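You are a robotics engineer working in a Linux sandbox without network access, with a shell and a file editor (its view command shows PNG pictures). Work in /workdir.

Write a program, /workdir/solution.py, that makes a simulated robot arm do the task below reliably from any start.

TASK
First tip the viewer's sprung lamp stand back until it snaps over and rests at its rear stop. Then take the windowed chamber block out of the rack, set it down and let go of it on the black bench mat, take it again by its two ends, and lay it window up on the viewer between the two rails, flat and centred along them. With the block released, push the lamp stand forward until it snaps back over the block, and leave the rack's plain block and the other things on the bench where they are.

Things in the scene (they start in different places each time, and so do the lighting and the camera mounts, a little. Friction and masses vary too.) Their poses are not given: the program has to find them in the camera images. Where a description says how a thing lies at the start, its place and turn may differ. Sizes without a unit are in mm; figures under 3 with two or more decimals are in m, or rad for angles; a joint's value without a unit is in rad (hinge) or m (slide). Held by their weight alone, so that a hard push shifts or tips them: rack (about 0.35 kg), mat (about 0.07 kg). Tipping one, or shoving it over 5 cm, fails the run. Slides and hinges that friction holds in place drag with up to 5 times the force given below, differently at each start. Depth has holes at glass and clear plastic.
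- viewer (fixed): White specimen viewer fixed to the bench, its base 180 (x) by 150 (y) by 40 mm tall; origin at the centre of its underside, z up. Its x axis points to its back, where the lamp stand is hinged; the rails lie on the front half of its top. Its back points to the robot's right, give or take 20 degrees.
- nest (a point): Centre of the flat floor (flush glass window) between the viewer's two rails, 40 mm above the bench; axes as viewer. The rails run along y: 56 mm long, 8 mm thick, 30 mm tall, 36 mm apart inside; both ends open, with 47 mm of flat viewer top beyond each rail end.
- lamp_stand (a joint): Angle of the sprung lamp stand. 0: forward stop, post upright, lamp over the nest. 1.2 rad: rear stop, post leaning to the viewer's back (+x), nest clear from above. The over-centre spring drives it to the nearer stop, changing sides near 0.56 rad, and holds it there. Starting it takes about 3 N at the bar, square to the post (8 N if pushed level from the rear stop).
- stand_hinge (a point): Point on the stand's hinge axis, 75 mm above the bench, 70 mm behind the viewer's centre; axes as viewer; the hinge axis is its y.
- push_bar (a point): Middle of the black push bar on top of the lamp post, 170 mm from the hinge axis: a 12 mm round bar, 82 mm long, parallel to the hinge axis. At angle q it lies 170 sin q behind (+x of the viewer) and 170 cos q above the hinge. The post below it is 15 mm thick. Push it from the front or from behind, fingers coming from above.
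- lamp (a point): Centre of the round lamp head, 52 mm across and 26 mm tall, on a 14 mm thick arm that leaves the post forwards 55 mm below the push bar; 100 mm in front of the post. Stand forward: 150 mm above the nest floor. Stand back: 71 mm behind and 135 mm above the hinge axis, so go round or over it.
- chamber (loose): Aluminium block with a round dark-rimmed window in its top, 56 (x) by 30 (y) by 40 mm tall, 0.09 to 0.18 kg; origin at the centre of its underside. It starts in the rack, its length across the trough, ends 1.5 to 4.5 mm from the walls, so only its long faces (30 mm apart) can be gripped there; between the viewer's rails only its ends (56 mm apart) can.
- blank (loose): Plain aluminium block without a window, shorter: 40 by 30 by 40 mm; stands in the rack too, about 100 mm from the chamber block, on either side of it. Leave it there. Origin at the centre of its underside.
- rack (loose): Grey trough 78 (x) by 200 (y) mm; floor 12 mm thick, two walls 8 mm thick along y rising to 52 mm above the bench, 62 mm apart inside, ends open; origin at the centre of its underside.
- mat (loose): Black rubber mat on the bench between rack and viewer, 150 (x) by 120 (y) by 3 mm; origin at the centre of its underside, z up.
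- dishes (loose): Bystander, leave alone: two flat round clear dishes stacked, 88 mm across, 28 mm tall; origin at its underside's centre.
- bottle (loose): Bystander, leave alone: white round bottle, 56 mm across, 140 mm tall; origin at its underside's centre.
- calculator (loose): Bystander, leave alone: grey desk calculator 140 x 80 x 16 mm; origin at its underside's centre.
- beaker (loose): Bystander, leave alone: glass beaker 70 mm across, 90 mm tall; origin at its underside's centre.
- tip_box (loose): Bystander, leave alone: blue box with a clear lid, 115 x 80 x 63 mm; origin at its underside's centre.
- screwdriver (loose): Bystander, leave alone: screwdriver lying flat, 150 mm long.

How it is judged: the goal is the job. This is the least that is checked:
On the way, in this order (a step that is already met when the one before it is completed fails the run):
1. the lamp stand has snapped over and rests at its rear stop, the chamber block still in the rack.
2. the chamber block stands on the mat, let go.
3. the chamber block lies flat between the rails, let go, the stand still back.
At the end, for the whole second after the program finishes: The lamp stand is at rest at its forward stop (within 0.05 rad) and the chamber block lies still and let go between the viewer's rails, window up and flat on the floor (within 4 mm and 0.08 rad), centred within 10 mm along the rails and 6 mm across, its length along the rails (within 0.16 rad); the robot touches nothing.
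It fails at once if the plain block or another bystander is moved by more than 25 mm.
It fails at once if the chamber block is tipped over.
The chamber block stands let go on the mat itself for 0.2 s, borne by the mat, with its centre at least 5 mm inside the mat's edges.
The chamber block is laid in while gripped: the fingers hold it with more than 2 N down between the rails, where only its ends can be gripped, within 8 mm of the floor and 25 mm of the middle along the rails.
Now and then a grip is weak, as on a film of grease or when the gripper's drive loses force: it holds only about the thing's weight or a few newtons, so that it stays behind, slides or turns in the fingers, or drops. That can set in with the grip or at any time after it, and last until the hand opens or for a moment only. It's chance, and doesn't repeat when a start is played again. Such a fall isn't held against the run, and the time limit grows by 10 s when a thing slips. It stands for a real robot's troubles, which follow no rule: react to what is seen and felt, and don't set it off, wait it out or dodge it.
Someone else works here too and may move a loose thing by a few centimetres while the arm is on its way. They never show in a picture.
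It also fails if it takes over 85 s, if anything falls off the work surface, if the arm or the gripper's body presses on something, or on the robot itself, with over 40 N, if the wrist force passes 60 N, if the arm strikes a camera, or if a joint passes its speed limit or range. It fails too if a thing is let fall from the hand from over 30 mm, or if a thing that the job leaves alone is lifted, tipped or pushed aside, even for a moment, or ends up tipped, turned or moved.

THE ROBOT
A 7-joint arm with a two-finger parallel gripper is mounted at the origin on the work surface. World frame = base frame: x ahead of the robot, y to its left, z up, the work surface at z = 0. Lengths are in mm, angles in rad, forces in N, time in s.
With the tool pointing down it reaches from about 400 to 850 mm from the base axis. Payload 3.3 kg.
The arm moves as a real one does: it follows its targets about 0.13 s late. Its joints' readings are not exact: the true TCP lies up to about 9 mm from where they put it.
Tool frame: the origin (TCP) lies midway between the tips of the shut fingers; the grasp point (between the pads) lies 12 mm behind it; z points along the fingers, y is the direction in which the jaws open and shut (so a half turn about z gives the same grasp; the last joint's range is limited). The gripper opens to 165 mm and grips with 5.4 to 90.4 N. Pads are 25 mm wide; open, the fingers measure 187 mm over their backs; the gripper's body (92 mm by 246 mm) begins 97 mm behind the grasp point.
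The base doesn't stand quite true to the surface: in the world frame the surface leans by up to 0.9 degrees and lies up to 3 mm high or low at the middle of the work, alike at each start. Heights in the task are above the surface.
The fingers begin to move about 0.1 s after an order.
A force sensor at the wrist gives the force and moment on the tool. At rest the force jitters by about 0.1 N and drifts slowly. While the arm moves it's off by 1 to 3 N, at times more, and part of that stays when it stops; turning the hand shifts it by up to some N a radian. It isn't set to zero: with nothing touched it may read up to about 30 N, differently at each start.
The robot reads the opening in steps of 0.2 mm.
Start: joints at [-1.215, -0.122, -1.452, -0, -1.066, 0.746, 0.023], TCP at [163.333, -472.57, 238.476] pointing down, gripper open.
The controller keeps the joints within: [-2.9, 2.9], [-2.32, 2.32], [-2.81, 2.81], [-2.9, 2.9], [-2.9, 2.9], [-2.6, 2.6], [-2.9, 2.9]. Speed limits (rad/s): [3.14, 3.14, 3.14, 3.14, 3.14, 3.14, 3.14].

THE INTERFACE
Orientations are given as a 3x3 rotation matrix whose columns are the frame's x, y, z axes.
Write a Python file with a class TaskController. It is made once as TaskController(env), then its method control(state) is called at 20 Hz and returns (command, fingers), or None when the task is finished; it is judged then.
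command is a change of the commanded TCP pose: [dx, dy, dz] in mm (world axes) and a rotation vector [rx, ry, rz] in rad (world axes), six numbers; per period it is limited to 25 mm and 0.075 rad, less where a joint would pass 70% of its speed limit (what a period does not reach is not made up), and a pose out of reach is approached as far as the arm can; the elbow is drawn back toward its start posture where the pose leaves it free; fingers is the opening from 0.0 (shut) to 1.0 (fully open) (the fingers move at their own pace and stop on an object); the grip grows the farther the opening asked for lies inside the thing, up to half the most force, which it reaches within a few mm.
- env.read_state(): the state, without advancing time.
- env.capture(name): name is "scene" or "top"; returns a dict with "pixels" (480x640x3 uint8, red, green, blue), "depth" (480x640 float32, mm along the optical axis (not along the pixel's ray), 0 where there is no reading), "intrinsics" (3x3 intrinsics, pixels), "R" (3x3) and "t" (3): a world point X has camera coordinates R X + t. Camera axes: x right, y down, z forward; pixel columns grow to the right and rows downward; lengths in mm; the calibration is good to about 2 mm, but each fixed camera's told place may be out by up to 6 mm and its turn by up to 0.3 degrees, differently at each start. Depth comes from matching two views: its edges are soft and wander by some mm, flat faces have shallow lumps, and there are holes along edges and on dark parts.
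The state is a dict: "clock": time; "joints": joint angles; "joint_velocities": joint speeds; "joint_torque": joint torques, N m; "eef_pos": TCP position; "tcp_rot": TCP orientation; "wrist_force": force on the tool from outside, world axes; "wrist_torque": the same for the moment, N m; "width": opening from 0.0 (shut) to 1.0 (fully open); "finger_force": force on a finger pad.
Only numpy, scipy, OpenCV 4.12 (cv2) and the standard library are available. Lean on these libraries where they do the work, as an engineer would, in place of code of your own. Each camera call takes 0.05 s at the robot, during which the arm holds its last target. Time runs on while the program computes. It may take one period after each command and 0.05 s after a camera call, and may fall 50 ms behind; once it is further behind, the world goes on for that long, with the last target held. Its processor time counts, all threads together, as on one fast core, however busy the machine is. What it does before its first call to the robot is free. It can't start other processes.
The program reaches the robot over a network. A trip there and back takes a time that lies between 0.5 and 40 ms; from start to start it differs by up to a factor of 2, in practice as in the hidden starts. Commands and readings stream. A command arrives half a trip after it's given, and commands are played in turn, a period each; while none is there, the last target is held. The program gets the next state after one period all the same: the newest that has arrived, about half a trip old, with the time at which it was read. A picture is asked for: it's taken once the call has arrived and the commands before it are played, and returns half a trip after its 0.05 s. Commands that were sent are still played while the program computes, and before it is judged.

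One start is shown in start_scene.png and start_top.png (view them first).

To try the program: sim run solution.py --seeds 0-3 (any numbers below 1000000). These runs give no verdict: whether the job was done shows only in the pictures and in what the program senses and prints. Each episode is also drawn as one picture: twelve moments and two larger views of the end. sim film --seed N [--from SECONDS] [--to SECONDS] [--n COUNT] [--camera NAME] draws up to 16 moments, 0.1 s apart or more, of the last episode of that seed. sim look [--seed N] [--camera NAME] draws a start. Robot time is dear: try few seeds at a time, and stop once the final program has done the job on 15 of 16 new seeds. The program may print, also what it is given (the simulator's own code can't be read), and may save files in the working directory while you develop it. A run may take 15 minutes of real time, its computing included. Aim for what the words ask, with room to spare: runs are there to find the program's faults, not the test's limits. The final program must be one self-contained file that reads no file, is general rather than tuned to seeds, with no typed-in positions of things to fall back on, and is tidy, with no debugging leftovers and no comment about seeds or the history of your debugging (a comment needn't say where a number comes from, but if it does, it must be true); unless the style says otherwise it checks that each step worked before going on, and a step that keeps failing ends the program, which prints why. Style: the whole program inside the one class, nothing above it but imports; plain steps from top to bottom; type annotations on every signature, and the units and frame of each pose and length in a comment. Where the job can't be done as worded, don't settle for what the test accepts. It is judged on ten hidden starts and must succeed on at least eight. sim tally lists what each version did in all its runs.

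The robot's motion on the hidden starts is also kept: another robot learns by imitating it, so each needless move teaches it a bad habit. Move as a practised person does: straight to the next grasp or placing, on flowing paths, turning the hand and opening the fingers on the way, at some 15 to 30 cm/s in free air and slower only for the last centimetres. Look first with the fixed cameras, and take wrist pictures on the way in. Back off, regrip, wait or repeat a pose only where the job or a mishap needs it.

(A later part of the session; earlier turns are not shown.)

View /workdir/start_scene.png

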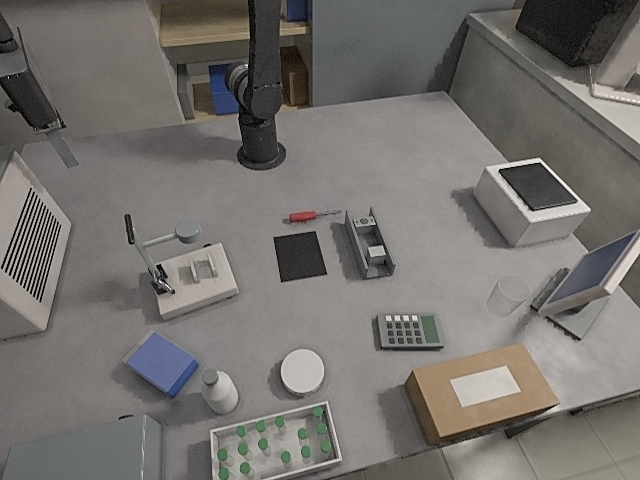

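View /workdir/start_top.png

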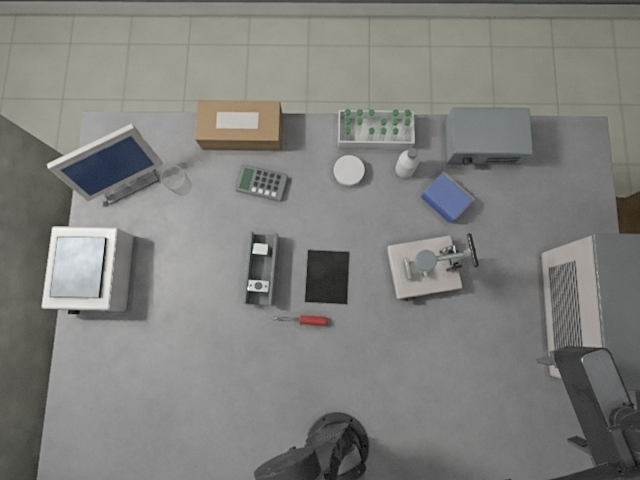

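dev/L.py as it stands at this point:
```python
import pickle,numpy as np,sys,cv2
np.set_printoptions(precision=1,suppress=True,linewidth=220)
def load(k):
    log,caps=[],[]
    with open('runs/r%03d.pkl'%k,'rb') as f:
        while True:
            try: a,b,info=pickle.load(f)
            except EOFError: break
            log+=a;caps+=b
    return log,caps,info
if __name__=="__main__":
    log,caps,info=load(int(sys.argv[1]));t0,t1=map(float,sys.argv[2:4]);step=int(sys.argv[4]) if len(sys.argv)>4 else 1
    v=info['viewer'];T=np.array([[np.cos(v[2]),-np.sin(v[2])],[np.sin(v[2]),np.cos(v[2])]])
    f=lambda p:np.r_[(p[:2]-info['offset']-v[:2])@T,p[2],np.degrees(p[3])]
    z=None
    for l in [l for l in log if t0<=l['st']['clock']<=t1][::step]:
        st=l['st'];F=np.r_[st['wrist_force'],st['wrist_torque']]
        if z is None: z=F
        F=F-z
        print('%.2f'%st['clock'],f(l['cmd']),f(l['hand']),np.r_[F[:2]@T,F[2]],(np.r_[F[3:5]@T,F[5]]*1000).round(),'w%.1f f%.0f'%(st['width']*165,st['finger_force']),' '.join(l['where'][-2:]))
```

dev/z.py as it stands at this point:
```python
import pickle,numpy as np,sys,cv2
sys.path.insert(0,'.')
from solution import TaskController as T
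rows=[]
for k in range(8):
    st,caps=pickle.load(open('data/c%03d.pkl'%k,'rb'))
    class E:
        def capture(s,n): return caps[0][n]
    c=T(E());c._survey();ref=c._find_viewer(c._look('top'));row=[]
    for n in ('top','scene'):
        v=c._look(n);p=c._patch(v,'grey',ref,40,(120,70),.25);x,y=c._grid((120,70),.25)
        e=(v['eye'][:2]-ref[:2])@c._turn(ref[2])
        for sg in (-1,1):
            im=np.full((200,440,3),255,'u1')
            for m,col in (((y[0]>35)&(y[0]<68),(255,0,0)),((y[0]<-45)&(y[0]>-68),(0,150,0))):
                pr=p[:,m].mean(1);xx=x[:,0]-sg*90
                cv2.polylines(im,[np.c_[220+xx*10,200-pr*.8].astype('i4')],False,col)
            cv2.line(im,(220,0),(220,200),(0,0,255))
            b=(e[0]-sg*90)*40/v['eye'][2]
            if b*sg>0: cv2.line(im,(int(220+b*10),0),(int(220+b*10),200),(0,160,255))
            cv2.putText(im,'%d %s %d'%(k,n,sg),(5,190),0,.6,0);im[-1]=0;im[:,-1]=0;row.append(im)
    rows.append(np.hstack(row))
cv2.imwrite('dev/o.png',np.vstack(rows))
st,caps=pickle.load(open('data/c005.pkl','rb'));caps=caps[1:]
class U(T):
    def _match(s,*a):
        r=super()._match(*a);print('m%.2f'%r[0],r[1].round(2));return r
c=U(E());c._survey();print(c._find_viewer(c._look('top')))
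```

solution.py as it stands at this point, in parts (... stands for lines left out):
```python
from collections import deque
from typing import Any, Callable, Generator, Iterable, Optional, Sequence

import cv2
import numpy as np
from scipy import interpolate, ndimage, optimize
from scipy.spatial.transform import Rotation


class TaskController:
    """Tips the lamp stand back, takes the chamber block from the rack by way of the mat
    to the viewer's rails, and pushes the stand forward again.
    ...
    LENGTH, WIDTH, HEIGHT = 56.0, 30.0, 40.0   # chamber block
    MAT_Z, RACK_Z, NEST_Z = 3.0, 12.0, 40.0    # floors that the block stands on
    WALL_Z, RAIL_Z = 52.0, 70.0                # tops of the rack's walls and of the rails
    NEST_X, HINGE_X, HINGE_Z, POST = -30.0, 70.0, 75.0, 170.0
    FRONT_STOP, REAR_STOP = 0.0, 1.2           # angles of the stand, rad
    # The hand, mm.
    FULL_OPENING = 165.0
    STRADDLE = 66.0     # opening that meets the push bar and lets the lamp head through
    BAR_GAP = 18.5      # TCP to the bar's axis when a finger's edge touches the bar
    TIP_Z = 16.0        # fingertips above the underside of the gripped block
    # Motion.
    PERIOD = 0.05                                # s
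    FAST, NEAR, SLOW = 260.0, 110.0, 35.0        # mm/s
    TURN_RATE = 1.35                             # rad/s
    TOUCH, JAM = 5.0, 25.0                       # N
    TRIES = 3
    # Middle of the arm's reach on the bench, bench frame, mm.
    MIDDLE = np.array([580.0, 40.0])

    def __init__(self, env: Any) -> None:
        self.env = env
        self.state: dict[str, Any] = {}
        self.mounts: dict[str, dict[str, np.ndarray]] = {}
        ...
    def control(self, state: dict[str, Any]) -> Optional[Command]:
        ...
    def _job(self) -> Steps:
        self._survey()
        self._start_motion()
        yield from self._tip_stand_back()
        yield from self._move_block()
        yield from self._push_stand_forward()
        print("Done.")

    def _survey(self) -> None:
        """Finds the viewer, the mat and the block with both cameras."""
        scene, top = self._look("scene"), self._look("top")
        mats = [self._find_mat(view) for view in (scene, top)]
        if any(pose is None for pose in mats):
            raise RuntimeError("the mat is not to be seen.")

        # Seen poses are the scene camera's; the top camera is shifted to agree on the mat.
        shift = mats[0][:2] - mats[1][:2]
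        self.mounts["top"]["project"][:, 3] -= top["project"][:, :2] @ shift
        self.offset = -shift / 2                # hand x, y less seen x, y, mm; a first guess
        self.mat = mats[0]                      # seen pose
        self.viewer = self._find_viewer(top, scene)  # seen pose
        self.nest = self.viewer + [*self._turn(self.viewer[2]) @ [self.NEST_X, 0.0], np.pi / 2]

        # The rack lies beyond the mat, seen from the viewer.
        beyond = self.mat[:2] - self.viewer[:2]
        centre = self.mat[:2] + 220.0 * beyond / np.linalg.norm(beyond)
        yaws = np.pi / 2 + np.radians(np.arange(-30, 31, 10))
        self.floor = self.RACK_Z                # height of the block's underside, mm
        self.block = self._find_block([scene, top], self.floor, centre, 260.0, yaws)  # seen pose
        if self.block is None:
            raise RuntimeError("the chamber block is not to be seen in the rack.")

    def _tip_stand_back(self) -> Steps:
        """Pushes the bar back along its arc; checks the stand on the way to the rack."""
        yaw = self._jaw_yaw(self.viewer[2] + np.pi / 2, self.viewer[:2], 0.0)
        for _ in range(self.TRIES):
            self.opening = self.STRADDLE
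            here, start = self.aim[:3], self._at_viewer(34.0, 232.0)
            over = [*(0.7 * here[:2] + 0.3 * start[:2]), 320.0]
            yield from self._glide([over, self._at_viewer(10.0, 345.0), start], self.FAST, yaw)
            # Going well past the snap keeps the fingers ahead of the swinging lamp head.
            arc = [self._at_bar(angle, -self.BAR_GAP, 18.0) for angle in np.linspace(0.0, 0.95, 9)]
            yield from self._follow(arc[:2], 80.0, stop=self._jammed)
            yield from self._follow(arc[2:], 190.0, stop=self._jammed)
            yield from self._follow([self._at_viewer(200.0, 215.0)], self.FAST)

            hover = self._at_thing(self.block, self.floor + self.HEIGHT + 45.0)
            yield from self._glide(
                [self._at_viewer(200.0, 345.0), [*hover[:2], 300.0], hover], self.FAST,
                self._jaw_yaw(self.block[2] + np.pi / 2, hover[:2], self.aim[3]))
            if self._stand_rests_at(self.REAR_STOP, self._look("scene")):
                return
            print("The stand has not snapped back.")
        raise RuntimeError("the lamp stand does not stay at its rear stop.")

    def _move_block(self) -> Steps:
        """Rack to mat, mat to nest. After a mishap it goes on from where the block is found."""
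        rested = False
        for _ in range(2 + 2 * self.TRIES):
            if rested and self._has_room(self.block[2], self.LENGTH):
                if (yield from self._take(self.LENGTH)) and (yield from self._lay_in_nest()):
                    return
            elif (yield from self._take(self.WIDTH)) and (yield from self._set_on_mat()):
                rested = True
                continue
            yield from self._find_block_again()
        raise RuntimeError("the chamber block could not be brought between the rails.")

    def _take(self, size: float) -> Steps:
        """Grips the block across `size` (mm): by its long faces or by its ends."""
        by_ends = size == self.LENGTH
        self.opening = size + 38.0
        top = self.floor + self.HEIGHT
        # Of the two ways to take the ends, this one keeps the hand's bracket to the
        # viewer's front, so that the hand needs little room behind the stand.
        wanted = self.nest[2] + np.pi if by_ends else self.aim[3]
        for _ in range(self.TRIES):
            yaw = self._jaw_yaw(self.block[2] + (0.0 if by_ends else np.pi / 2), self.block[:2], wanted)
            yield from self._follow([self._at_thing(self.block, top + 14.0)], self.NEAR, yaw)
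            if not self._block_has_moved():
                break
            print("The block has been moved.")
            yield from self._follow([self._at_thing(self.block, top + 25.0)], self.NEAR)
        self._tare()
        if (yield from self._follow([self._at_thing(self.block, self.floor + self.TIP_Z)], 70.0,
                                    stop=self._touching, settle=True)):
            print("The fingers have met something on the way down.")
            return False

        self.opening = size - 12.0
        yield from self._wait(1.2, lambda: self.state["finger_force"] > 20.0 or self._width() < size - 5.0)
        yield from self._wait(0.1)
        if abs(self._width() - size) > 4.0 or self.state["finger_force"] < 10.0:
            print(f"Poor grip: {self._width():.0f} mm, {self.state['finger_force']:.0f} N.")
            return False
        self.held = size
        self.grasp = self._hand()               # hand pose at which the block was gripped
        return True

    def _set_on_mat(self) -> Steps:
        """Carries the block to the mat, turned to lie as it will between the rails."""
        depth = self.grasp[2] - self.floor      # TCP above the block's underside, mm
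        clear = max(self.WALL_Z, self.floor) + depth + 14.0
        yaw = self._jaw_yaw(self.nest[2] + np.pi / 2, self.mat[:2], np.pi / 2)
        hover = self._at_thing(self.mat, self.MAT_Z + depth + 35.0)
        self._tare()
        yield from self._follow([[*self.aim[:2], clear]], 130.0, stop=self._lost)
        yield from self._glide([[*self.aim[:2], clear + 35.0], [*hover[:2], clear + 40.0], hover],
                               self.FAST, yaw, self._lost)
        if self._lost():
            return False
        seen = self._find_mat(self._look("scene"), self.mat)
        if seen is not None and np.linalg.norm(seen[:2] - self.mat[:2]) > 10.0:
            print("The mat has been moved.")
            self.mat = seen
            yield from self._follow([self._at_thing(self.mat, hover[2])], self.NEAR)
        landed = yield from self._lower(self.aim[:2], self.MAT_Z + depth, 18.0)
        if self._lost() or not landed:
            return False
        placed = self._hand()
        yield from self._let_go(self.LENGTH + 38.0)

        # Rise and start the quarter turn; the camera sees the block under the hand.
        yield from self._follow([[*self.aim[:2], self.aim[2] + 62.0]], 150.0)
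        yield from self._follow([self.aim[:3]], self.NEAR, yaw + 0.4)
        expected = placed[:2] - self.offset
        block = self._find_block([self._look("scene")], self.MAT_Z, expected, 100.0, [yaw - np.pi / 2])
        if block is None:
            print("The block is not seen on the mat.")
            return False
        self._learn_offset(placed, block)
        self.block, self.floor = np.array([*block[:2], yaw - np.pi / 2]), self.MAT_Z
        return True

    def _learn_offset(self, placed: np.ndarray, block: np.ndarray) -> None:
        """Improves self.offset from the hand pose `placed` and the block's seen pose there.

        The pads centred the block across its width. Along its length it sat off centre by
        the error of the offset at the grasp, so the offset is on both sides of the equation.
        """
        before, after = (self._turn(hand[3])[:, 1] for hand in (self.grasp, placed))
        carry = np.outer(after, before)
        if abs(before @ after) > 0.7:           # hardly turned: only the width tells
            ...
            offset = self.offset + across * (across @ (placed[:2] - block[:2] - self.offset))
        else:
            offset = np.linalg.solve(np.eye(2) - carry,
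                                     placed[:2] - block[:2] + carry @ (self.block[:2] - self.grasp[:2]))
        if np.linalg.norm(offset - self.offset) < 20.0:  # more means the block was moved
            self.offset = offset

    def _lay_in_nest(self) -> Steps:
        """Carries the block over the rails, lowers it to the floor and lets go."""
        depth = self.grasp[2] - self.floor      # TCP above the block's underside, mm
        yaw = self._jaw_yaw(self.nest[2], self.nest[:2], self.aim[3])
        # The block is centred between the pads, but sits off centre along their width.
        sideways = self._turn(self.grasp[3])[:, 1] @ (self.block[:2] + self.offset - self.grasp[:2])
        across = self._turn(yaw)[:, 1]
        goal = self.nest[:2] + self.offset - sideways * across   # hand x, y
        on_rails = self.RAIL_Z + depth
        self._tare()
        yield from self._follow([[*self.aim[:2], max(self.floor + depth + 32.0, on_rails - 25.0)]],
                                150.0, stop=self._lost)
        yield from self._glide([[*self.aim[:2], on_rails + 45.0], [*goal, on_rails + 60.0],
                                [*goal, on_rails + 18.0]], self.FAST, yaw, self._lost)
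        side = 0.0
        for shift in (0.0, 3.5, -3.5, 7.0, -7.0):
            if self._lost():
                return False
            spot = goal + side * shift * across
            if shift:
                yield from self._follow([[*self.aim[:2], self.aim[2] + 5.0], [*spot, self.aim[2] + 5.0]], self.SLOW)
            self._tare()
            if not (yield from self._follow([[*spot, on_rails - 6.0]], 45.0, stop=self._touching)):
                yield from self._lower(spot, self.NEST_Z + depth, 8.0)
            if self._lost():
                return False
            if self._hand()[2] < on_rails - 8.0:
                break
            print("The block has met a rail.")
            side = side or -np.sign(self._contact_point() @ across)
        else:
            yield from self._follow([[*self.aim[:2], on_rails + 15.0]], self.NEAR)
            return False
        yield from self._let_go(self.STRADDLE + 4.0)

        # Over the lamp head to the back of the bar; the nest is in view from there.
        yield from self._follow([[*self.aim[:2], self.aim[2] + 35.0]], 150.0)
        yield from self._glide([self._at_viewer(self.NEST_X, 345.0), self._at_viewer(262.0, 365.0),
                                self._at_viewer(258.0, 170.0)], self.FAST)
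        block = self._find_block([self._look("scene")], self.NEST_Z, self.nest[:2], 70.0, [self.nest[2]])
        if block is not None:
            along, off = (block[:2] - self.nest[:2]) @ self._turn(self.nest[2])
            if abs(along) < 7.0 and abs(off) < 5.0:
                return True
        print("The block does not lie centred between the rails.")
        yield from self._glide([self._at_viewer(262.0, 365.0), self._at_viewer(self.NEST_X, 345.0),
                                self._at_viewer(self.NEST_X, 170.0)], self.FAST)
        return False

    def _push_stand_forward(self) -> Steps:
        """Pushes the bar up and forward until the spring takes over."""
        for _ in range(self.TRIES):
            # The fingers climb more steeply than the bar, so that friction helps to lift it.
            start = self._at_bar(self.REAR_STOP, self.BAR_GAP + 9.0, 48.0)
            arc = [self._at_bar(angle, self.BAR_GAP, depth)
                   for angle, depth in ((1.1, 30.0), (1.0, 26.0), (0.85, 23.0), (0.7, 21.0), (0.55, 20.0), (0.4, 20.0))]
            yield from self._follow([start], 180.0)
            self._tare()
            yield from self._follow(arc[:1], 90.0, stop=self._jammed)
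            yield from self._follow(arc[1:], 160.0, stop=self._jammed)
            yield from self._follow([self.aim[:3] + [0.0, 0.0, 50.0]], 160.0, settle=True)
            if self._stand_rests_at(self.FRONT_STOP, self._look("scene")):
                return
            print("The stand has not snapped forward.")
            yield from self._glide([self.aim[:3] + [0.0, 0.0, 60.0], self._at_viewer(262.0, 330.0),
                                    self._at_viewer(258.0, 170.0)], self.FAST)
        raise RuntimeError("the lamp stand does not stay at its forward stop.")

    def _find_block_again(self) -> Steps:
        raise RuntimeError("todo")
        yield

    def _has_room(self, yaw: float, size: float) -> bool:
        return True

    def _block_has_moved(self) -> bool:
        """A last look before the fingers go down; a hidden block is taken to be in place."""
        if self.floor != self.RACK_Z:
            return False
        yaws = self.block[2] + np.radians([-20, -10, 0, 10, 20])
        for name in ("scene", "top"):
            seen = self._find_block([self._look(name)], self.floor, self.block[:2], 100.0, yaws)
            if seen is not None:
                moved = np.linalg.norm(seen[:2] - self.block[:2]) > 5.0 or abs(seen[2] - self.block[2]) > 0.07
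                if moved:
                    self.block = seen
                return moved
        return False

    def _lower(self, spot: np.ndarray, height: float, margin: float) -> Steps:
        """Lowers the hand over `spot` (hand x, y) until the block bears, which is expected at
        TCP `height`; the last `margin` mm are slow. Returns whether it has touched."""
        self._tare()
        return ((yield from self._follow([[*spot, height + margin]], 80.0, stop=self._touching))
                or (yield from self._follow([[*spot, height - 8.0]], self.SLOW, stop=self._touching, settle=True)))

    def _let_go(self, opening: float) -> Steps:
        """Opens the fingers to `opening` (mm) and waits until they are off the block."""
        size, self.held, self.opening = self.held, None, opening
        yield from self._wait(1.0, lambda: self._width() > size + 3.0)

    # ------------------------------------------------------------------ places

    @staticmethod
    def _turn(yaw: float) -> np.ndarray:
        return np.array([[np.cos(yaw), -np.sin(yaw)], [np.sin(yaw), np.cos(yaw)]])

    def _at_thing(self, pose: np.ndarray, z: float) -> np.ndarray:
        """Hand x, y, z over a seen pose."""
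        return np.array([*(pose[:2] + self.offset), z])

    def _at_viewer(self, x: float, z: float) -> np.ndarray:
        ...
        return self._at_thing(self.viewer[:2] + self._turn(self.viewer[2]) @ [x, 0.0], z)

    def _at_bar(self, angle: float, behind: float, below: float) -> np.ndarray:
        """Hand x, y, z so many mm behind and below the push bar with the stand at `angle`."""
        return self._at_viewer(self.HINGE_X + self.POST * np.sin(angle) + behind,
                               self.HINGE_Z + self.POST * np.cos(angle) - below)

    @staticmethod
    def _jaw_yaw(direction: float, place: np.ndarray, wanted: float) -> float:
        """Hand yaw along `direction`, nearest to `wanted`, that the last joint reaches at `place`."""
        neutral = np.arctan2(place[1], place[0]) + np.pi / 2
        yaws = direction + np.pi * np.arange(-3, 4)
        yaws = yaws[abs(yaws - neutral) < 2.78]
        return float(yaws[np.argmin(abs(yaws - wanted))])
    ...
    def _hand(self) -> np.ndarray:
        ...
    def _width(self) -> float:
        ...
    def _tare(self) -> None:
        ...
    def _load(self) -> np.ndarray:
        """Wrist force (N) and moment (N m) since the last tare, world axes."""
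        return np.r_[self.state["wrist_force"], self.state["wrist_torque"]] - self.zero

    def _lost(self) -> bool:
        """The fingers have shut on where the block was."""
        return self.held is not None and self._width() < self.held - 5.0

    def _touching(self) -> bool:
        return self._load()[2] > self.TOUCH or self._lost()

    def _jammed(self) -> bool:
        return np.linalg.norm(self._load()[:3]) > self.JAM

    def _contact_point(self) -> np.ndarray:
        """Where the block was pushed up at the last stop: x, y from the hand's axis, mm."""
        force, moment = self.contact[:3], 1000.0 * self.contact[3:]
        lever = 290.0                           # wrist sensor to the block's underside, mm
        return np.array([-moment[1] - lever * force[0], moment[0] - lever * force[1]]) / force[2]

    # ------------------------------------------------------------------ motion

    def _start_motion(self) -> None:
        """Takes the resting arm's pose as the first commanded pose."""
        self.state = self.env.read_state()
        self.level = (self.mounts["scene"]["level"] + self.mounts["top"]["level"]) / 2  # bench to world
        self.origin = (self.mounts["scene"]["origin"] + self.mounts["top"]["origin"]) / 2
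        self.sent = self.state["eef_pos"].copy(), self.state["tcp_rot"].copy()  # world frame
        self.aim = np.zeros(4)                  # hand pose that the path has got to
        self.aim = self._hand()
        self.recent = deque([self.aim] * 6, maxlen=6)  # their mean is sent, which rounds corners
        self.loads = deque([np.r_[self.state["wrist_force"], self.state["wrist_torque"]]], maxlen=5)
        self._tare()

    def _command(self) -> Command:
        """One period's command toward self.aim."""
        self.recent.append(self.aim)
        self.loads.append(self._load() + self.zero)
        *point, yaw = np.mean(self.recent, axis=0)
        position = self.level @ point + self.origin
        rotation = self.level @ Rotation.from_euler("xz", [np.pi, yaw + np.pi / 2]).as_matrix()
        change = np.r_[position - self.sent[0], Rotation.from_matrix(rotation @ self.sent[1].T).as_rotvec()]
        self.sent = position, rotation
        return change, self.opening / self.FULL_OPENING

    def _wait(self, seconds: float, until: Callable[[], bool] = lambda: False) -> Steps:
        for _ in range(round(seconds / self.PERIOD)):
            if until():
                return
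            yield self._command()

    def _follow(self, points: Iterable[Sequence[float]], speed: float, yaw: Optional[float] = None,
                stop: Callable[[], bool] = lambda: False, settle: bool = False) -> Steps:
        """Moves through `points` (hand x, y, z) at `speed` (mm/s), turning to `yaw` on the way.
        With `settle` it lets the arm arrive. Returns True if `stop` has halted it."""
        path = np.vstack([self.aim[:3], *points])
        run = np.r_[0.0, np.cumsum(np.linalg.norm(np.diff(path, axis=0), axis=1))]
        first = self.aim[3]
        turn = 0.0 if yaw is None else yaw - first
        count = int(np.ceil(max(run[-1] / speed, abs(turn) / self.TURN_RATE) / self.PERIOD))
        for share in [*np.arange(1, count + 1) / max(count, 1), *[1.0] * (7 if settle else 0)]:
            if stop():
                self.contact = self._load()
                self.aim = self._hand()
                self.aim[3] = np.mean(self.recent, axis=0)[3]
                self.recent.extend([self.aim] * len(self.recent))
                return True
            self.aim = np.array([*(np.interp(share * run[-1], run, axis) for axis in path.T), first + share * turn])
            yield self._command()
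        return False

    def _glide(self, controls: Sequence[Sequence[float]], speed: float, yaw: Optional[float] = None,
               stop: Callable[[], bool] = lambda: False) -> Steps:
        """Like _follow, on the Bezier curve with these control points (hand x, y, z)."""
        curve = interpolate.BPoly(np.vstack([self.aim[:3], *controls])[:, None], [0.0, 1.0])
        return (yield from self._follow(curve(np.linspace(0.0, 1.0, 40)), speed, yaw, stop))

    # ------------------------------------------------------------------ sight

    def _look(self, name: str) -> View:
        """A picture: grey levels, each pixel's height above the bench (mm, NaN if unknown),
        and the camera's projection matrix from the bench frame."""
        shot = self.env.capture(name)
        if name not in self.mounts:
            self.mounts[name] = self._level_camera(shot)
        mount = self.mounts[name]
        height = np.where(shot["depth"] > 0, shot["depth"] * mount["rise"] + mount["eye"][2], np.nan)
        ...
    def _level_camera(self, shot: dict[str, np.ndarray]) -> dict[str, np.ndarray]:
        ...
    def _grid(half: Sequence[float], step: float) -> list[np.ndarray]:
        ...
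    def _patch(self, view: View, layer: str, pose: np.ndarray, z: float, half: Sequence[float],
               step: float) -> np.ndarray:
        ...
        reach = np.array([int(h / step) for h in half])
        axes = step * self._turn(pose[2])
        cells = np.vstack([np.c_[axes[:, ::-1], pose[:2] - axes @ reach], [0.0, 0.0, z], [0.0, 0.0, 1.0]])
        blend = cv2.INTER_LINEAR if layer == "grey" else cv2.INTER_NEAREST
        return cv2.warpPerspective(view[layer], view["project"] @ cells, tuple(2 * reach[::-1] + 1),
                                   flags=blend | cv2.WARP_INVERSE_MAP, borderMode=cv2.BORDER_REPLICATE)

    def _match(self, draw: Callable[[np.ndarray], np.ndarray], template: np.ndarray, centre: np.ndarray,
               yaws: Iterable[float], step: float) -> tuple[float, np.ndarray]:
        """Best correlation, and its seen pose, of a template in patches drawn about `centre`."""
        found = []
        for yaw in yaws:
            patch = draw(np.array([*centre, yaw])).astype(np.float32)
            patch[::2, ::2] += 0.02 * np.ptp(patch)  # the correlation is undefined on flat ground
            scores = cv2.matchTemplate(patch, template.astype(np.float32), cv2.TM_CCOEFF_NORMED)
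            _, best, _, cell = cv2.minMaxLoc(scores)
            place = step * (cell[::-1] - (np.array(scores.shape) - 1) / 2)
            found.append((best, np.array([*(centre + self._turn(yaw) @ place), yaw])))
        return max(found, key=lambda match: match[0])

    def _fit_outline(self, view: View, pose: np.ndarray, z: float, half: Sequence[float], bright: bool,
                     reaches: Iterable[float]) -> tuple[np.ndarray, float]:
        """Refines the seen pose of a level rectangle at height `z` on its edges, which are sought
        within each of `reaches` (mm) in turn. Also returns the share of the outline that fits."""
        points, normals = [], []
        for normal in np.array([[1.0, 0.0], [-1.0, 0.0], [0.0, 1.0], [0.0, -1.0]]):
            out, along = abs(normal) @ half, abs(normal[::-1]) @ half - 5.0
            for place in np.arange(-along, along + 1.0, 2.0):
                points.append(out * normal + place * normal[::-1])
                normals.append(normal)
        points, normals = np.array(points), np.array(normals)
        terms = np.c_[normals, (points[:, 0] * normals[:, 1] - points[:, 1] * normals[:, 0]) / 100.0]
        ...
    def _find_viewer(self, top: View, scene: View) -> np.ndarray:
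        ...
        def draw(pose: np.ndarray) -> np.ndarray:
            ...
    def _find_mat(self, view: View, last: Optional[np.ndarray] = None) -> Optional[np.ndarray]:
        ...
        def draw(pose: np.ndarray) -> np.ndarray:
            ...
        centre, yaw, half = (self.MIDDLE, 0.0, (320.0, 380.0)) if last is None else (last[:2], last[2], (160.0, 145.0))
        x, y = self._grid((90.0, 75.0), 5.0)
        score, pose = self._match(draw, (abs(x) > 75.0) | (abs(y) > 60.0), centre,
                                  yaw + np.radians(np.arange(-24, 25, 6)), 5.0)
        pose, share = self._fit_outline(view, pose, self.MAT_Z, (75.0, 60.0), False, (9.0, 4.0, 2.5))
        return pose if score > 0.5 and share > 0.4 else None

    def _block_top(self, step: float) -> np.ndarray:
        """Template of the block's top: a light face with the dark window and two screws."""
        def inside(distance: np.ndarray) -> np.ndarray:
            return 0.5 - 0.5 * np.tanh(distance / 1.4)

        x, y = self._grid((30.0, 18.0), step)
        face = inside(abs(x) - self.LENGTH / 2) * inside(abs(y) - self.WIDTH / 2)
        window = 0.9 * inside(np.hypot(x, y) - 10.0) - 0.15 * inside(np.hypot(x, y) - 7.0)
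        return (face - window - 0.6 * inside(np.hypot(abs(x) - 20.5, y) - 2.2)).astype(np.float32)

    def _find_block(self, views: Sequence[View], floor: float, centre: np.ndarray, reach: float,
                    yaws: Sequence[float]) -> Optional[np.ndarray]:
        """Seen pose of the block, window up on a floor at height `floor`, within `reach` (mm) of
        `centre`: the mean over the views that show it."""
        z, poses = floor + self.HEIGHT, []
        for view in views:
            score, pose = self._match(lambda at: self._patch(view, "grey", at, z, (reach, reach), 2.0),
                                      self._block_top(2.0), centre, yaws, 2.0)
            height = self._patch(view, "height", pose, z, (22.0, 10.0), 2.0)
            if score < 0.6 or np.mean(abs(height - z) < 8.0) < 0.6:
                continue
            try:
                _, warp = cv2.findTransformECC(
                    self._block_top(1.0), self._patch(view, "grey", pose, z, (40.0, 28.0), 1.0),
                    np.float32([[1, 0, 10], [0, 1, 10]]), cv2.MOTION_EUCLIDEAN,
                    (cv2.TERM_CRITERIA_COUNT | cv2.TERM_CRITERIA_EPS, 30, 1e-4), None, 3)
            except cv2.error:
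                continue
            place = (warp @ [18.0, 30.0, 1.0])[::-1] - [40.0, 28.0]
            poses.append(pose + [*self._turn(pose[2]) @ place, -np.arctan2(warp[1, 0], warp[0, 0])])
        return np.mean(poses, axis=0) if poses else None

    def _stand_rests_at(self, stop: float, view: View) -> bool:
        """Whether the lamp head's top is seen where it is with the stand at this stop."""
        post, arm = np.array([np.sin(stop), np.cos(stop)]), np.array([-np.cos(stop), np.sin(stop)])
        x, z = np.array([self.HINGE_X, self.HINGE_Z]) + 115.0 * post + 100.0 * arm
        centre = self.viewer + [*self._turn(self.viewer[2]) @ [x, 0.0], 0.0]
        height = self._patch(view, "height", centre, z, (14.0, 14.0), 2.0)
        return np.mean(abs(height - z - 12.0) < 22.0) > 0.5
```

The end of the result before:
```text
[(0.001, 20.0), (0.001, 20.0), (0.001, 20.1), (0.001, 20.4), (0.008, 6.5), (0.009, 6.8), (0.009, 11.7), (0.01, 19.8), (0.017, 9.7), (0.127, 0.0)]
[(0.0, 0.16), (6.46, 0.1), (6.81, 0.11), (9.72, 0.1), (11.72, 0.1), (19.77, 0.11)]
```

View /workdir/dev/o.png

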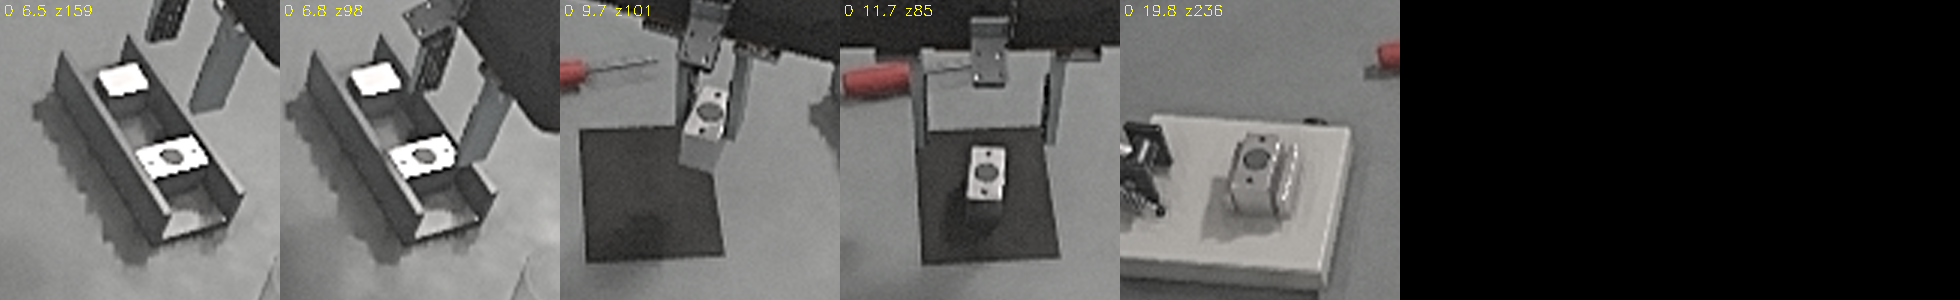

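```bash
cd /workdir; cat > dev/ed.py <<'E'
import re
class Ed:
    def __init__(s): s.s=open('solution.py').read()
    def rep(s,a,b):
        assert s.s.count(a)==1,(s.s.count(a),a)
        s.s=s.s.replace(a,b)
    def fn(s,name,new):
        m=re.search(r'(    @staticmethod\n)?    def %s\(.*?\n(?=\n    (def |@static|# ---)|\Z)'%name,s.s,re.S)
        assert m,name
        s.s=s.s[:m.start()]+new.lstrip('\n')+s.s[m.end():]
    def save(s): open('solution.py','w').write(s.s)
E
python3 - <<'E'
import sys;sys.path.insert(0,'dev')
from ed import Ed
e=Ed()
e.rep('''    FAST, NEAR, SLOW = 260.0, 110.0, 35.0        # mm/s
''','''    FAST, NEAR, SLOW = 260.0, 120.0, 38.0        # mm/s; the arm is stiff, so contact is SLOW
    BRAKING = 500.0                              # mm/s^2
''')
e.rep('''    # Middle of the arm''','''    # The TCP that the arm's controller is told to hold at the start, world frame, mm.
    START = np.array([163.333, -472.57, 238.476])
    # Middle of the arm''')
e.rep('''            raise RuntimeError("the chamber block is not to be seen in the rack.")
''','''            raise RuntimeError("the chamber block is not to be seen in the rack.")
        self.slot = self.block                  # seen pose of the block's place in the rack
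''')
e.rep('''start], self.FAST, yaw)''','''start], self.FAST, yaw, 130.0)''')
e.rep('''hover[:2], self.aim[3]))''','''hover[:2], self.aim[3]), self.NEAR)''')
e.fn('_move_block','''
    def _move_block(self) -> Steps:
        """Rack to mat, mat to nest. After a mishap it goes on from where the block is found."""
        rested = False
        for _ in range(2 + 2 * self.TRIES):
            if self._has_room(self.LENGTH) and (rested or not self._has_room(self.WIDTH)):
                size = self.LENGTH
            else:
                size = self.WIDTH
            if (yield from self._take(size)):
                if rested and size == self.LENGTH and (yield from self._lay_in_nest()):
                    return
                if self._holding() and (yield from self._set_on_mat()):
                    rested = True
                    continue
            yield from self._find_block_again()
        raise RuntimeError("the chamber block could not be brought between the rails.")
''')
e.fn('_take','''
    def _take(self, size: float) -> Steps:
        """Grips the block across `size` (mm): by its long faces or by its ends."""
        by_ends = size == self.LENGTH
        self.opening = size + 2 * self.MARGIN
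        top = self.floor + self.HEIGHT
        # Of the two ways to take the ends, this one keeps the hand's bracket to the
        # viewer's front, so that the hand needs little room behind the stand.
        wanted = self.nest[2] + np.pi if by_ends else self.aim[3]
        for _ in range(self.TRIES):
            yaw = self._jaw_yaw(self.block[2] + (0.0 if by_ends else np.pi / 2), self.block[:2], wanted)
            yield from self._follow([self._at_thing(self.block, top + 14.0)], self.NEAR, yaw, 60.0)
            if self.floor != self.RACK_Z or not self._block_has_moved():
                break
            print("The block has been moved.")
            yield from self._follow([self._at_thing(self.block, top + 25.0)], self.NEAR)
        self._tare()
        if (yield from self._follow([self._at_thing(self.block, self.floor + self.TIP_Z)], 48.0,
                                    stop=self._touching, linger=0.25)):
            print("The fingers have met something on the way down.")
            return False
        return (yield from self._grip(size))

    def _grip(self, size: float) -> Steps:
        """Shuts the fingers on `size` (mm) of block, and once more if the grip is feeble."""
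        for _ in range(self.TRIES):
            self.opening = size - 12.0
            yield from self._wait(0.8, lambda: self._firm() or self._width() < size - 5.0)
            yield from self._wait(0.05)
            if abs(self._width() - size) > 4.0:
                print("The fingers have missed the block.")
                return False
            self.held = size
            self.grasp = self._hand()           # hand pose at which the block was gripped
            if self._firm():
                return True
            print("The grip is feeble.")
            yield from self._let_go(size + 14.0)
        return False
''')
e.fn('_set_on_mat','''
    def _set_on_mat(self) -> Steps:
        """Carries the block to the mat, turned to lie as it will between the rails, lets go
        and sees where it stands."""
        depth = self.grasp[2] - self.floor      # TCP above the block's underside, mm
        quarter = np.pi / 2 if self.held == self.WIDTH else 0.0
        clear = max(max(self.WALL_Z, self.floor + 30.0) + depth + 12.0, self.aim[2])
        yaw = self._jaw_yaw(self.nest[2] + quarter, self.mat[:2], np.pi - quarter)
        hover = self._at_thing(self.mat, self.MAT_Z + depth + 26.0)
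        yield from self._follow([[*self.aim[:2], clear]], 150.0, stop=self._lost)
        yield from self._glide([[*self.aim[:2], clear + 35.0], [*hover[:2], clear + 40.0], hover],
                               self.FAST, yaw, 60.0, self._lost)
        if self._lost():
            return False
        seen = self._find_mat(self._look("scene"), self.mat)
        if seen is not None and np.linalg.norm(seen[:2] - self.mat[:2]) > 10.0:
            print("The mat has been moved.")
            self.mat = seen
            yield from self._follow([self._at_thing(self.mat, hover[2])], self.NEAR, stop=self._lost)
        yield from self._lower(self.aim[:2], self.MAT_Z + depth)
        if self._lost():
            return False
        placed = self._hand()
        yield from self._let_go(self.LENGTH + 2 * self.MARGIN)
        if not quarter:                         # held this way, the hand hides the block
            return False

        # Rise and start the quarter turn; the camera sees the block under the hand.
        yield from self._follow([[*self.aim[:2], self.aim[2] + 58.0]], 170.0)
        yield from self._follow([self.aim[:3]], self.NEAR, yaw + 0.4)
        block = self._find_block([self._look("scene")], self.MAT_Z, placed[:2] - self.offset, 100.0,
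                                 yaw - quarter + np.radians([-20, -10, 0, 10, 20]))
        if block is None:
            print("The block is not seen on the mat.")
            return False
        self._learn_offset(placed, block)
        self.block, self.floor = block, self.MAT_Z
        return True
''')
e.fn('_lay_in_nest','''
    def _lay_in_nest(self) -> Steps:
        """Carries the block over the rails, lowers it to the floor and lets go."""
        depth = self.grasp[2] - self.floor      # TCP above the block's underside, mm
        on_rails = self.RAIL_Z + depth          # TCP height with the block on top of a rail, mm
        yaw = self._jaw_yaw(self.nest[2], self.nest[:2], self.aim[3])
        across = self._turn(yaw)[:, 1]
        # The block is centred between the pads, but sits off centre along their width.
        sideways = self._turn(self.grasp[3])[:, 1] @ (self.block[:2] + self.offset - self.grasp[:2])
        goal = self.nest[:2] + self.offset - sideways * across   # hand x, y
        if self.floor == self.NEST_Z and abs(self._from_nest(self.block)[1]) < 6.0:  # already between them
            yield from self._follow([[*self.aim[:2], self.aim[2] + 6.0], [*goal, self.aim[2] + 6.0]],
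                                    self.SLOW, yaw, stop=self._lost)
        else:
            yield from self._follow([[*self.aim[:2], max(self.floor, 15.0) + depth + 32.0]], 150.0, stop=self._lost)
            yield from self._glide([[*self.aim[:2], on_rails + 45.0], [*goal, on_rails + 60.0],
                                    [*goal, on_rails + 12.0]], self.FAST, yaw, 50.0, self._lost)

        # If the block lands on a rail, the wrist's moment tells to which side to step first.
        side = 0.0
        for shift in (0.0, 3.5, -3.5, 7.0, -7.0):
            spot = goal + side * shift * across
            if shift:
                lifted = self.aim[2] + 5.0
                yield from self._follow([[*self.aim[:2], lifted], [*spot, lifted]], self.SLOW, linger=0.2)
            yield from self._lower(spot, self.NEST_Z + depth)
            if self._lost():
                return False
            if self._hand()[2] < on_rails - 22.0:
                break
            print("The block has met a rail.")
            side = side or -np.sign(self._contact_point() @ across)
        else:
            return False
        if not self._firm() and not (yield from self._grip_again()):
            return False
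        yield from self._let_go(self.STRADDLE + 4.0)

        # Over the lamp head to the back of the bar; the nest is in view from there.
        yield from self._follow([[*self.aim[:2], self.aim[2] + 35.0]], 170.0)
        yield from self._glide([self._at_viewer(self.NEST_X, 345.0), self._at_viewer(258.0, 365.0),
                                self._at_viewer(256.0, 170.0)], self.FAST, end_speed=180.0)
        block = self._find_block([self._look("scene")], self.NEST_Z, self.nest[:2], 70.0, [self.nest[2]])
        if block is not None:
            along, off = self._from_nest(block)
            if abs(along) < 7.0 and abs(off) < 6.0:
                return True
            self.offset = self.offset - along * self._turn(self.nest[2])[:, 0]
        print("The block does not lie centred between the rails.")
        yield from self._glide([self._at_viewer(258.0, 365.0), self._at_viewer(self.NEST_X, 345.0),
                                self._at_viewer(self.NEST_X, 170.0)], self.FAST)
        return False

    def _grip_again(self) -> Steps:
        """Renews a grip that has gone feeble, with the block standing."""
        size = self.held
        yield from self._let_go(size + 14.0)
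        return (yield from self._grip(size))
''')
e.rep("160.0, settle=True)","160.0, linger=0.4)")
e.rep('''self._at_viewer(262.0, 330.0),
                                    self._at_viewer(258.0, 170.0)]''','''self._at_viewer(258.0, 330.0),
                                    self._at_viewer(256.0, 170.0)]''')
e.fn('_find_block_again','''
    def _find_block_again(self) -> Steps:
        """After a mishap: opens the hand, lifts it out of the view and looks on every floor."""
        if self._lost():
            print("The block has slipped from the fingers.")
            yield from self._let_go(self.held + 2 * self.MARGIN)
        centre = self.aim[:2] - self.offset     # seen x, y
        sight = centre - self.mounts["scene"]["eye"][:2]
        broadside = self._jaw_yaw(np.arctan2(sight[1], sight[0]) + np.pi / 2, centre, self.aim[3])
        height = max(self.aim[2], self.floor + self.HEIGHT + 45.0)
        for rise, yaw in ((0.0, None), (30.0, broadside), (130.0, broadside)):
            yield from self._follow([[*self.aim[:2], height + rise]], self.NEAR, yaw, linger=0.3)
            view = self._look("scene")
            for floor in (self.RACK_Z, self.MAT_Z, self.NEST_Z, self.RAIL_Z):
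                block = self._find_block([view], floor, centre, 170.0, np.radians(np.arange(-90, 90, 12)))
                if block is not None and (floor == self.RACK_Z) == self._in_rack(block):
                    self.block, self.floor = block, floor
                    above = max(floor + self.HEIGHT, self.RAIL_Z) + 20.0
                    if np.linalg.norm(block[:2] - centre) > 20.0:
                        yield from self._glide([self._at_thing(block, self.aim[2]), self._at_thing(block, above)],
                                               self.FAST, end_speed=self.NEAR)
                    return
        raise RuntimeError("the chamber block is not to be seen standing window up.")
''')
e.fn('_has_room','''
    def _has_room(self, size: float) -> bool:
        """Whether the open fingers fit beside the block for a grip across `size` (mm)."""
        if self.floor == self.RACK_Z:
            return size == self.WIDTH
        yaw = self.block[2] + (0.0 if size == self.LENGTH else np.pi / 2)
        corners = [[end * (size / 2 + out), edge]
                   for end in (-1.0, 1.0) for out in (8.0, self.MARGIN + 12.0) for edge in (-13.0, 0.0, 13.0)]
        for point in self.block[:2] + corners @ self._turn(yaw).T:   # seen x, y
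            along, off = self._from_nest(point)
            on_viewer = abs(along) < 78.0 and abs(off + self.NEST_X * -1.0) < 93.0
            on_rail = abs(along) < 31.0 and 15.0 < abs(off) < 29.0
            if self.floor == self.MAT_Z and (on_viewer or self._in_rack(point, 42.0)):
                return False
            if self.floor == self.NEST_Z and on_rail:
                return False
        return True
''')
e.fn('_block_has_moved','''
    def _block_has_moved(self) -> bool:
        """A last look into the rack before the fingers go down; a hidden block counts as in place."""
        yaws = self.block[2] + np.radians([-20, -10, 0, 10, 20])
        for name in ("scene", "top"):
            seen = self._find_block([self._look(name)], self.floor, self.block[:2], 100.0, yaws)
            if seen is not None:
                moved = np.linalg.norm(seen[:2] - self.block[:2]) > 5.0 or abs(seen[2] - self.block[2]) > 0.07
                if moved:
                    self.block = self.slot = seen
                return moved
        return False
''')
e.fn('_lower','''
    def _lower(self, spot: np.ndarray, height: float) -> Steps:
        """Lowers the hand over `spot` (hand x, y) until the block bears, which is expected
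        at TCP `height` (mm)."""
        self._tare()
        yield from self._follow([[*spot, height - 7.0]], self.SLOW, stop=self._touching, linger=0.3)
''')
e.rep('''    @staticmethod
    def _jaw_yaw''','''    def _from_nest(self, pose: np.ndarray) -> np.ndarray:
        """A seen place from the nest's centre: along the rails and toward the viewer's front, mm."""
        return (pose[:2] - self.nest[:2]) @ self._turn(self.nest[2])

    def _in_rack(self, pose: np.ndarray, half_width: float = 39.0) -> bool:
        """Whether a seen place is over the rack, judged from the block's place in it."""
        across, along = (pose[:2] - self.slot[:2]) @ self._turn(self.slot[2])
        return bool(abs(across) < half_width and abs(along) < 150.0)

    @staticmethod
    def _jaw_yaw''')
e.rep("abs(off + self.NEST_X * -1.0)","abs(off - self.NEST_X)")
e.rep('''    def _touching(''','''    def _holding(self) -> bool:
        return self.held is not None and not self._lost()

    def _firm(self) -> bool:
        return self.state["finger_force"] > 20.0

    def _touching(''')
e.rep("lever = 290.0 ","lever = 270.0 ")
e.rep('''    TIP_Z = 16.0 ''','''    MARGIN = 19.0       # gap between an open finger and the block
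    TIP_Z = 16.0 ''')
e.fn('_start_motion','''
    def _start_motion(self) -> None:
        """Sets up the bench frame for the arm and the first commanded pose."""
        self.state = self.env.read_state()
        self.level = (self.mounts["scene"]["level"] + self.mounts["top"]["level"]) / 2  # bench to world
        self.origin = (self.mounts["scene"]["origin"] + self.mounts["top"]["origin"]) / 2
        yaw = np.arctan2(self.state["tcp_rot"][1, 1], self.state["tcp_rot"][0, 1])
        self.sent = self.START, self._pointing_down(yaw)   # commanded TCP pose, world frame
        self.aim = np.array([*self.level.T @ (self.START - self.origin), yaw])  # hand pose the path has got to
        self.recent = deque([self.aim] * 6, maxlen=6)      # their mean is sent, which rounds corners
        self.loads = deque([np.r_[self.state["wrist_force"], self.state["wrist_torque"]]], maxlen=5)
        self._tare()

    @staticmethod
    def _pointing_down(yaw: float) -> np.ndarray:
        """Orientation of the tool with its jaws along `yaw`."""
        return Rotation.from_euler("xz", [np.pi, yaw + np.pi / 2]).as_matrix()
''')
e.fn('_command','''
    def _command(self) -> Command:
        """One period's command toward self.aim."""
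        self.recent.append(self.aim)
        self.loads.append(self._load() + self.zero)
        *point, yaw = np.mean(self.recent, axis=0)
        move = self.level @ point + self.origin - self.sent[0]
        move *= 20.0 / max(np.linalg.norm(move), 20.0)     # within the controller's limit
        rotation = self.level @ self._pointing_down(yaw)
        turn = Rotation.from_matrix(rotation @ self.sent[1].T).as_rotvec()
        self.sent = self.sent[0] + move, rotation
        return np.r_[move, turn], self.opening / self.FULL_OPENING
''')
e.fn('_follow','''
    def _follow(self, points: Iterable[Sequence[float]], speed: float, yaw: Optional[float] = None,
                end_speed: Optional[float] = None, stop: Callable[[], bool] = lambda: False,
                linger: float = 0.0) -> Steps:
        """Moves through `points` (hand x, y, z) at `speed`, braking to `end_speed` (mm/s) and
        turning to `yaw` on the way; then gives the arm `linger` s to arrive.
        Returns True if `stop` has ended the move."""
        path = np.vstack([self.aim[:3], *points])
        run = np.r_[0.0, np.cumsum(np.linalg.norm(np.diff(path, axis=0), axis=1))]
        marks = np.linspace(0.0, run[-1], 100)
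        speeds = np.minimum(speed, np.sqrt((end_speed or speed) ** 2 + 2 * self.BRAKING * (run[-1] - marks)))
        times = integrate.cumulative_trapezoid(1.0 / speeds, marks, initial=0.0)
        first = self.aim[3]
        turn = 0.0 if yaw is None else yaw - first
        count = int(np.ceil(max(times[-1], abs(turn) / self.TURN_RATE) / self.PERIOD))
        for share in [*np.linspace(0.0, 1.0, count + 1)[1:], *[1.0] * round(linger / self.PERIOD)]:
            if stop():
                if speed <= self.NEAR or not self._lost():
                    self._halt()
                return True
            mark = np.interp(share * times[-1], times, marks)
            self.aim = np.array([*(np.interp(mark, run, axis) for axis in path.T), first + share * turn])
            yield self._command()
        return False

    def _halt(self) -> None:
        """Drops the lead that the commands have over the arm."""
        self.contact = self._load()
        self.aim = np.array([*self._hand()[:3], np.mean(self.recent, axis=0)[3]])
        self.recent.extend([self.aim] * len(self.recent))
''')
e.fn('_glide','''
    def _glide(self, controls: Sequence[Sequence[float]], speed: float, yaw: Optional[float] = None,
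               end_speed: Optional[float] = None, stop: Callable[[], bool] = lambda: False) -> Steps:
        """Like _follow, on the Bezier curve with these control points (hand x, y, z)."""
        curve = interpolate.BPoly(np.vstack([self.aim[:3], *controls])[:, None], [0.0, 1.0])
        return (yield from self._follow(curve(np.linspace(0.0, 1.0, 40)), speed, yaw, end_speed, stop))
''')
e.rep("import interpolate,","import integrate, interpolate,")
e.fn('_match','''
    def _match(self, draw: Callable[[np.ndarray], np.ndarray], template: np.ndarray, centre: np.ndarray,
               yaws: Iterable[float], step: float,
               allowed: Optional[Callable[[np.ndarray], np.ndarray]] = None) -> tuple[float, np.ndarray]:
        """Best correlation, and its seen pose, of a template in patches drawn about `centre`.
        `allowed` draws a mask of the cells on which the template may be centred."""
        found = []
        for yaw in yaws:
            pose = np.array([*centre, yaw])
            patch = draw(pose).astype(np.float32)
            patch[::2, ::2] += 0.02 * np.ptp(patch)  # the correlation is undefined on flat ground
            scores = cv2.matchTemplate(patch, template.astype(np.float32), cv2.TM_CCOEFF_NORMED)
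            if allowed is not None:
                rows, columns = np.array(template.shape) // 2
                scores *= allowed(pose)[rows:-rows, columns:-columns]
            _, best, _, cell = cv2.minMaxLoc(scores)
            place = step * (cell[::-1] - (np.array(scores.shape) - 1) / 2)
            found.append((best, pose + [*self._turn(yaw) @ place, 0.0]))
        return max(found, key=lambda match: match[0])
''')
e.rep("def _block_top(self, step: float)","def _block_top(self, half: Sequence[float], step: float)")
e.rep("x, y = self._grid((30.0, 18.0), step)","x, y = self._grid(half, step)")
e.fn('_find_block','''
    def _find_block(self, views: Sequence[View], floor: float, centre: np.ndarray, reach: float,
                    yaws: Sequence[float]) -> Optional[np.ndarray]:
        """Seen pose of the block, window up on a floor at height `floor`, within `reach` (mm) of
        `centre`: the mean over the views that show it."""
        poses = [self._fit_block(view, floor + self.HEIGHT, centre, reach, yaws) for view in views]
        poses = [pose for pose in poses if pose is not None]
        return np.mean(poses, axis=0) if poses else None

    def _fit_block(self, view: View, z: float, centre: np.ndarray, reach: float,
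                   yaws: Sequence[float]) -> Optional[np.ndarray]:
        """Seen pose of the block's top at height `z` (mm) in one view."""
        def draw(pose: np.ndarray) -> np.ndarray:
            return self._patch(view, "grey", pose, z, (reach, reach), 2.0)

        def level(pose: np.ndarray) -> np.ndarray:
            at_z = abs(self._patch(view, "height", pose, z, (reach, reach), 2.0) - z) < 8.0
            return cv2.blur(at_z.astype(np.float32), (11, 23)) > 0.6

        # The metal can look darker than its surroundings; then only its markings are matched.
        for half in (np.array([30.0, 18.0]), np.array([24.0, 12.0])):
            score, pose = self._match(draw, self._block_top(half, 2.0), centre, yaws, 2.0, level)
            if score < 0.7:
                continue
            try:
                _, warp = cv2.findTransformECC(
                    self._block_top(half, 1.0), self._patch(view, "grey", pose, z, half + 10.0, 1.0),
                    np.float32([[1, 0, 10], [0, 1, 10]]), cv2.MOTION_EUCLIDEAN,
                    (cv2.TERM_CRITERIA_COUNT | cv2.TERM_CRITERIA_EPS, 30, 1e-4), None, 3)
            except cv2.error:
                continue
            place = (warp @ [*half[::-1], 1.0])[::-1] - half - 10.0
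            return pose + [*self._turn(pose[2]) @ place, -np.arctan2(warp[1, 0], warp[0, 0])]
        return None
''')
e.save()
E
cat > dev/z.py <<'E'
import sys;sys.path[:0]=['dev','.']
from L import *
from solution import TaskController as T
log,caps,info=load(0);it=iter(caps)
class E:
    def capture(s,n): return next(it)[2]
class U(T):
    def _match(s,*a):
        r=super()._match(*a);print('m%.2f'%r[0],r[1].round(2));return r
c=U(E());c._survey();vs=[c._look('scene') for _ in caps[2:]]
b=c._find_block(vs[-1:],40,c.nest[:2],70,[c.nest[2]]);print(c._from_nest(b),np.degrees(b[2]-c.nest[2]))
for fl in (12,3,40,70): print(fl,c._find_block(vs[1:2],fl,c.mat[:2],170,np.radians(np.arange(-90,90,12))))
E
python3 dev/z.py;python3 dev/mk.py; sim run dev/run.py --seeds 0-2
```

```text
m0.91 [454.9  93.4  -0.1]
m0.92 [459.9  92.8  -0.1]
m0.84 [ 455.5 -158.4   -1.9]
m0.85 [511.8 343.7   1.8]
m0.90 [512.3 344.9   1.6]
m0.39 [ 464.2 -129.2   -0.3]
m0.85 [ 459.8 -129.9   -0.3]
[-3.2 -2.3] -1.1787785929531303
m0.00 [301.8 232.9  -1.6]
m-0.00 [295.8 238.9  -1.6]
12 None
m0.36 [478.1 -85.1  -0.5]
m0.47 [ 492.6 -115.8    0.9]
3 None
m-0.00 [301.8 232.9  -1.6]
m-0.00 [295.8 238.9  -1.6]
40 None
m0.00 [301.8 232.9  -1.6]
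m0.00 [295.8 238.9  -1.6]
70 None
seed 0: ran (31.93 s, 0.05 s of it while the program computed)
  peaks (forces smoothed over 0.04 s; joint_speed as a share of its limit): {'wrist_N': 18.93, 'joint_speed': 0.42}
  printed:
    runs/r003.pkl
    0.00 block 12.0 [511.8 344.   95. ] 
    0.00 viewer [ 455.5 -157.9 -106.9] mat [453.8  92.9  -8.3] block [511.8 344.   95. ] off [2.8 1.1]
    7.06 block 12.0 [510.9 343.1  97. ] 
    10.17 mat [453.8  93.   -8.4]
    11.97 block 3.0 [466.2  93.8 -17.2] 
    11.97 offset [-8.5 -0.5]
    The block has met a rail.
    20.37 block 40.0 [ 461.3 -127.9  -17.7] ('nest err', array([-3.2,  0.4]))
    The stand has not snapped forward.
    The stand has not snapped forward.
    The stand has not snapped forward.
    Stopped: the lamp stand does not stay at its forward stop.
seed 1: ran (23.72 s, 0.05 s of it while the program computed)
  peaks (forces smoothed over 0.04 s; joint_speed as a share of its limit): {'wrist_N': 14.69, 'joint_speed': 0.54}
  printed:
    runs/r001.pkl
    0.00 block 12.0 [545.9 364.6  87.4] 
    0.00 viewer [611.  -40.5 -74.5] mat [609.2 145.2   4.4] block [545.9 364.6  87.4] off [-4.6  5.1]
    7.46 block 12.0 [545.6 364.   86.9] 
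    10.66 mat [609.  145.4   4.4]
    12.46 block 3.0 [623.1 153.1  14.3] 
    12.46 offset [-11.5  -1.4]
    19.82 block 40.0 [601.8 -12.8  15. ] ('nest err', array([-1.5, -0.9]))
    Done.
seed 2: ran (23.8 s, 0.07 s of it while the program computed)
  peaks (forces smoothed over 0.04 s; joint_speed as a share of its limit): {'wrist_N': 15.96, 'joint_speed': 0.53}; upsets: ['mat was moved 19 mm at 9.7 s']
  printed:
    runs/r002.pkl
    0.00 block 12.0 [632.  325.3  76.8] 
    0.00 viewer [ 557.2 -146.2 -104.1] mat [593.9 103.2  -2.8] block [632.  325.3  76.8] off [ 4.2 -2.1]
    7.28 block 12.0 None 
    7.28 block 12.0 [632.1 323.7  75.8] 
    10.33 mat [610.8  94.2  -2.8]
    The mat has been moved.
    12.34 block 3.0 [627.8  96.8 -15. ] 
    12.34 offset [-7. -5.]
    19.89 block 40.0 [ 559.9 -119.2  -14.8] ('nest err', array([-4. , -3.1]))
    Done.
seed 0 drawn, picture: /workdir/pics/film_13_0.png
seed 1 drawn, picture: /workdir/pics/film_13_1.png
seed 2 drawn, picture: /workdir/pics/film_13_2.png
3 run
```

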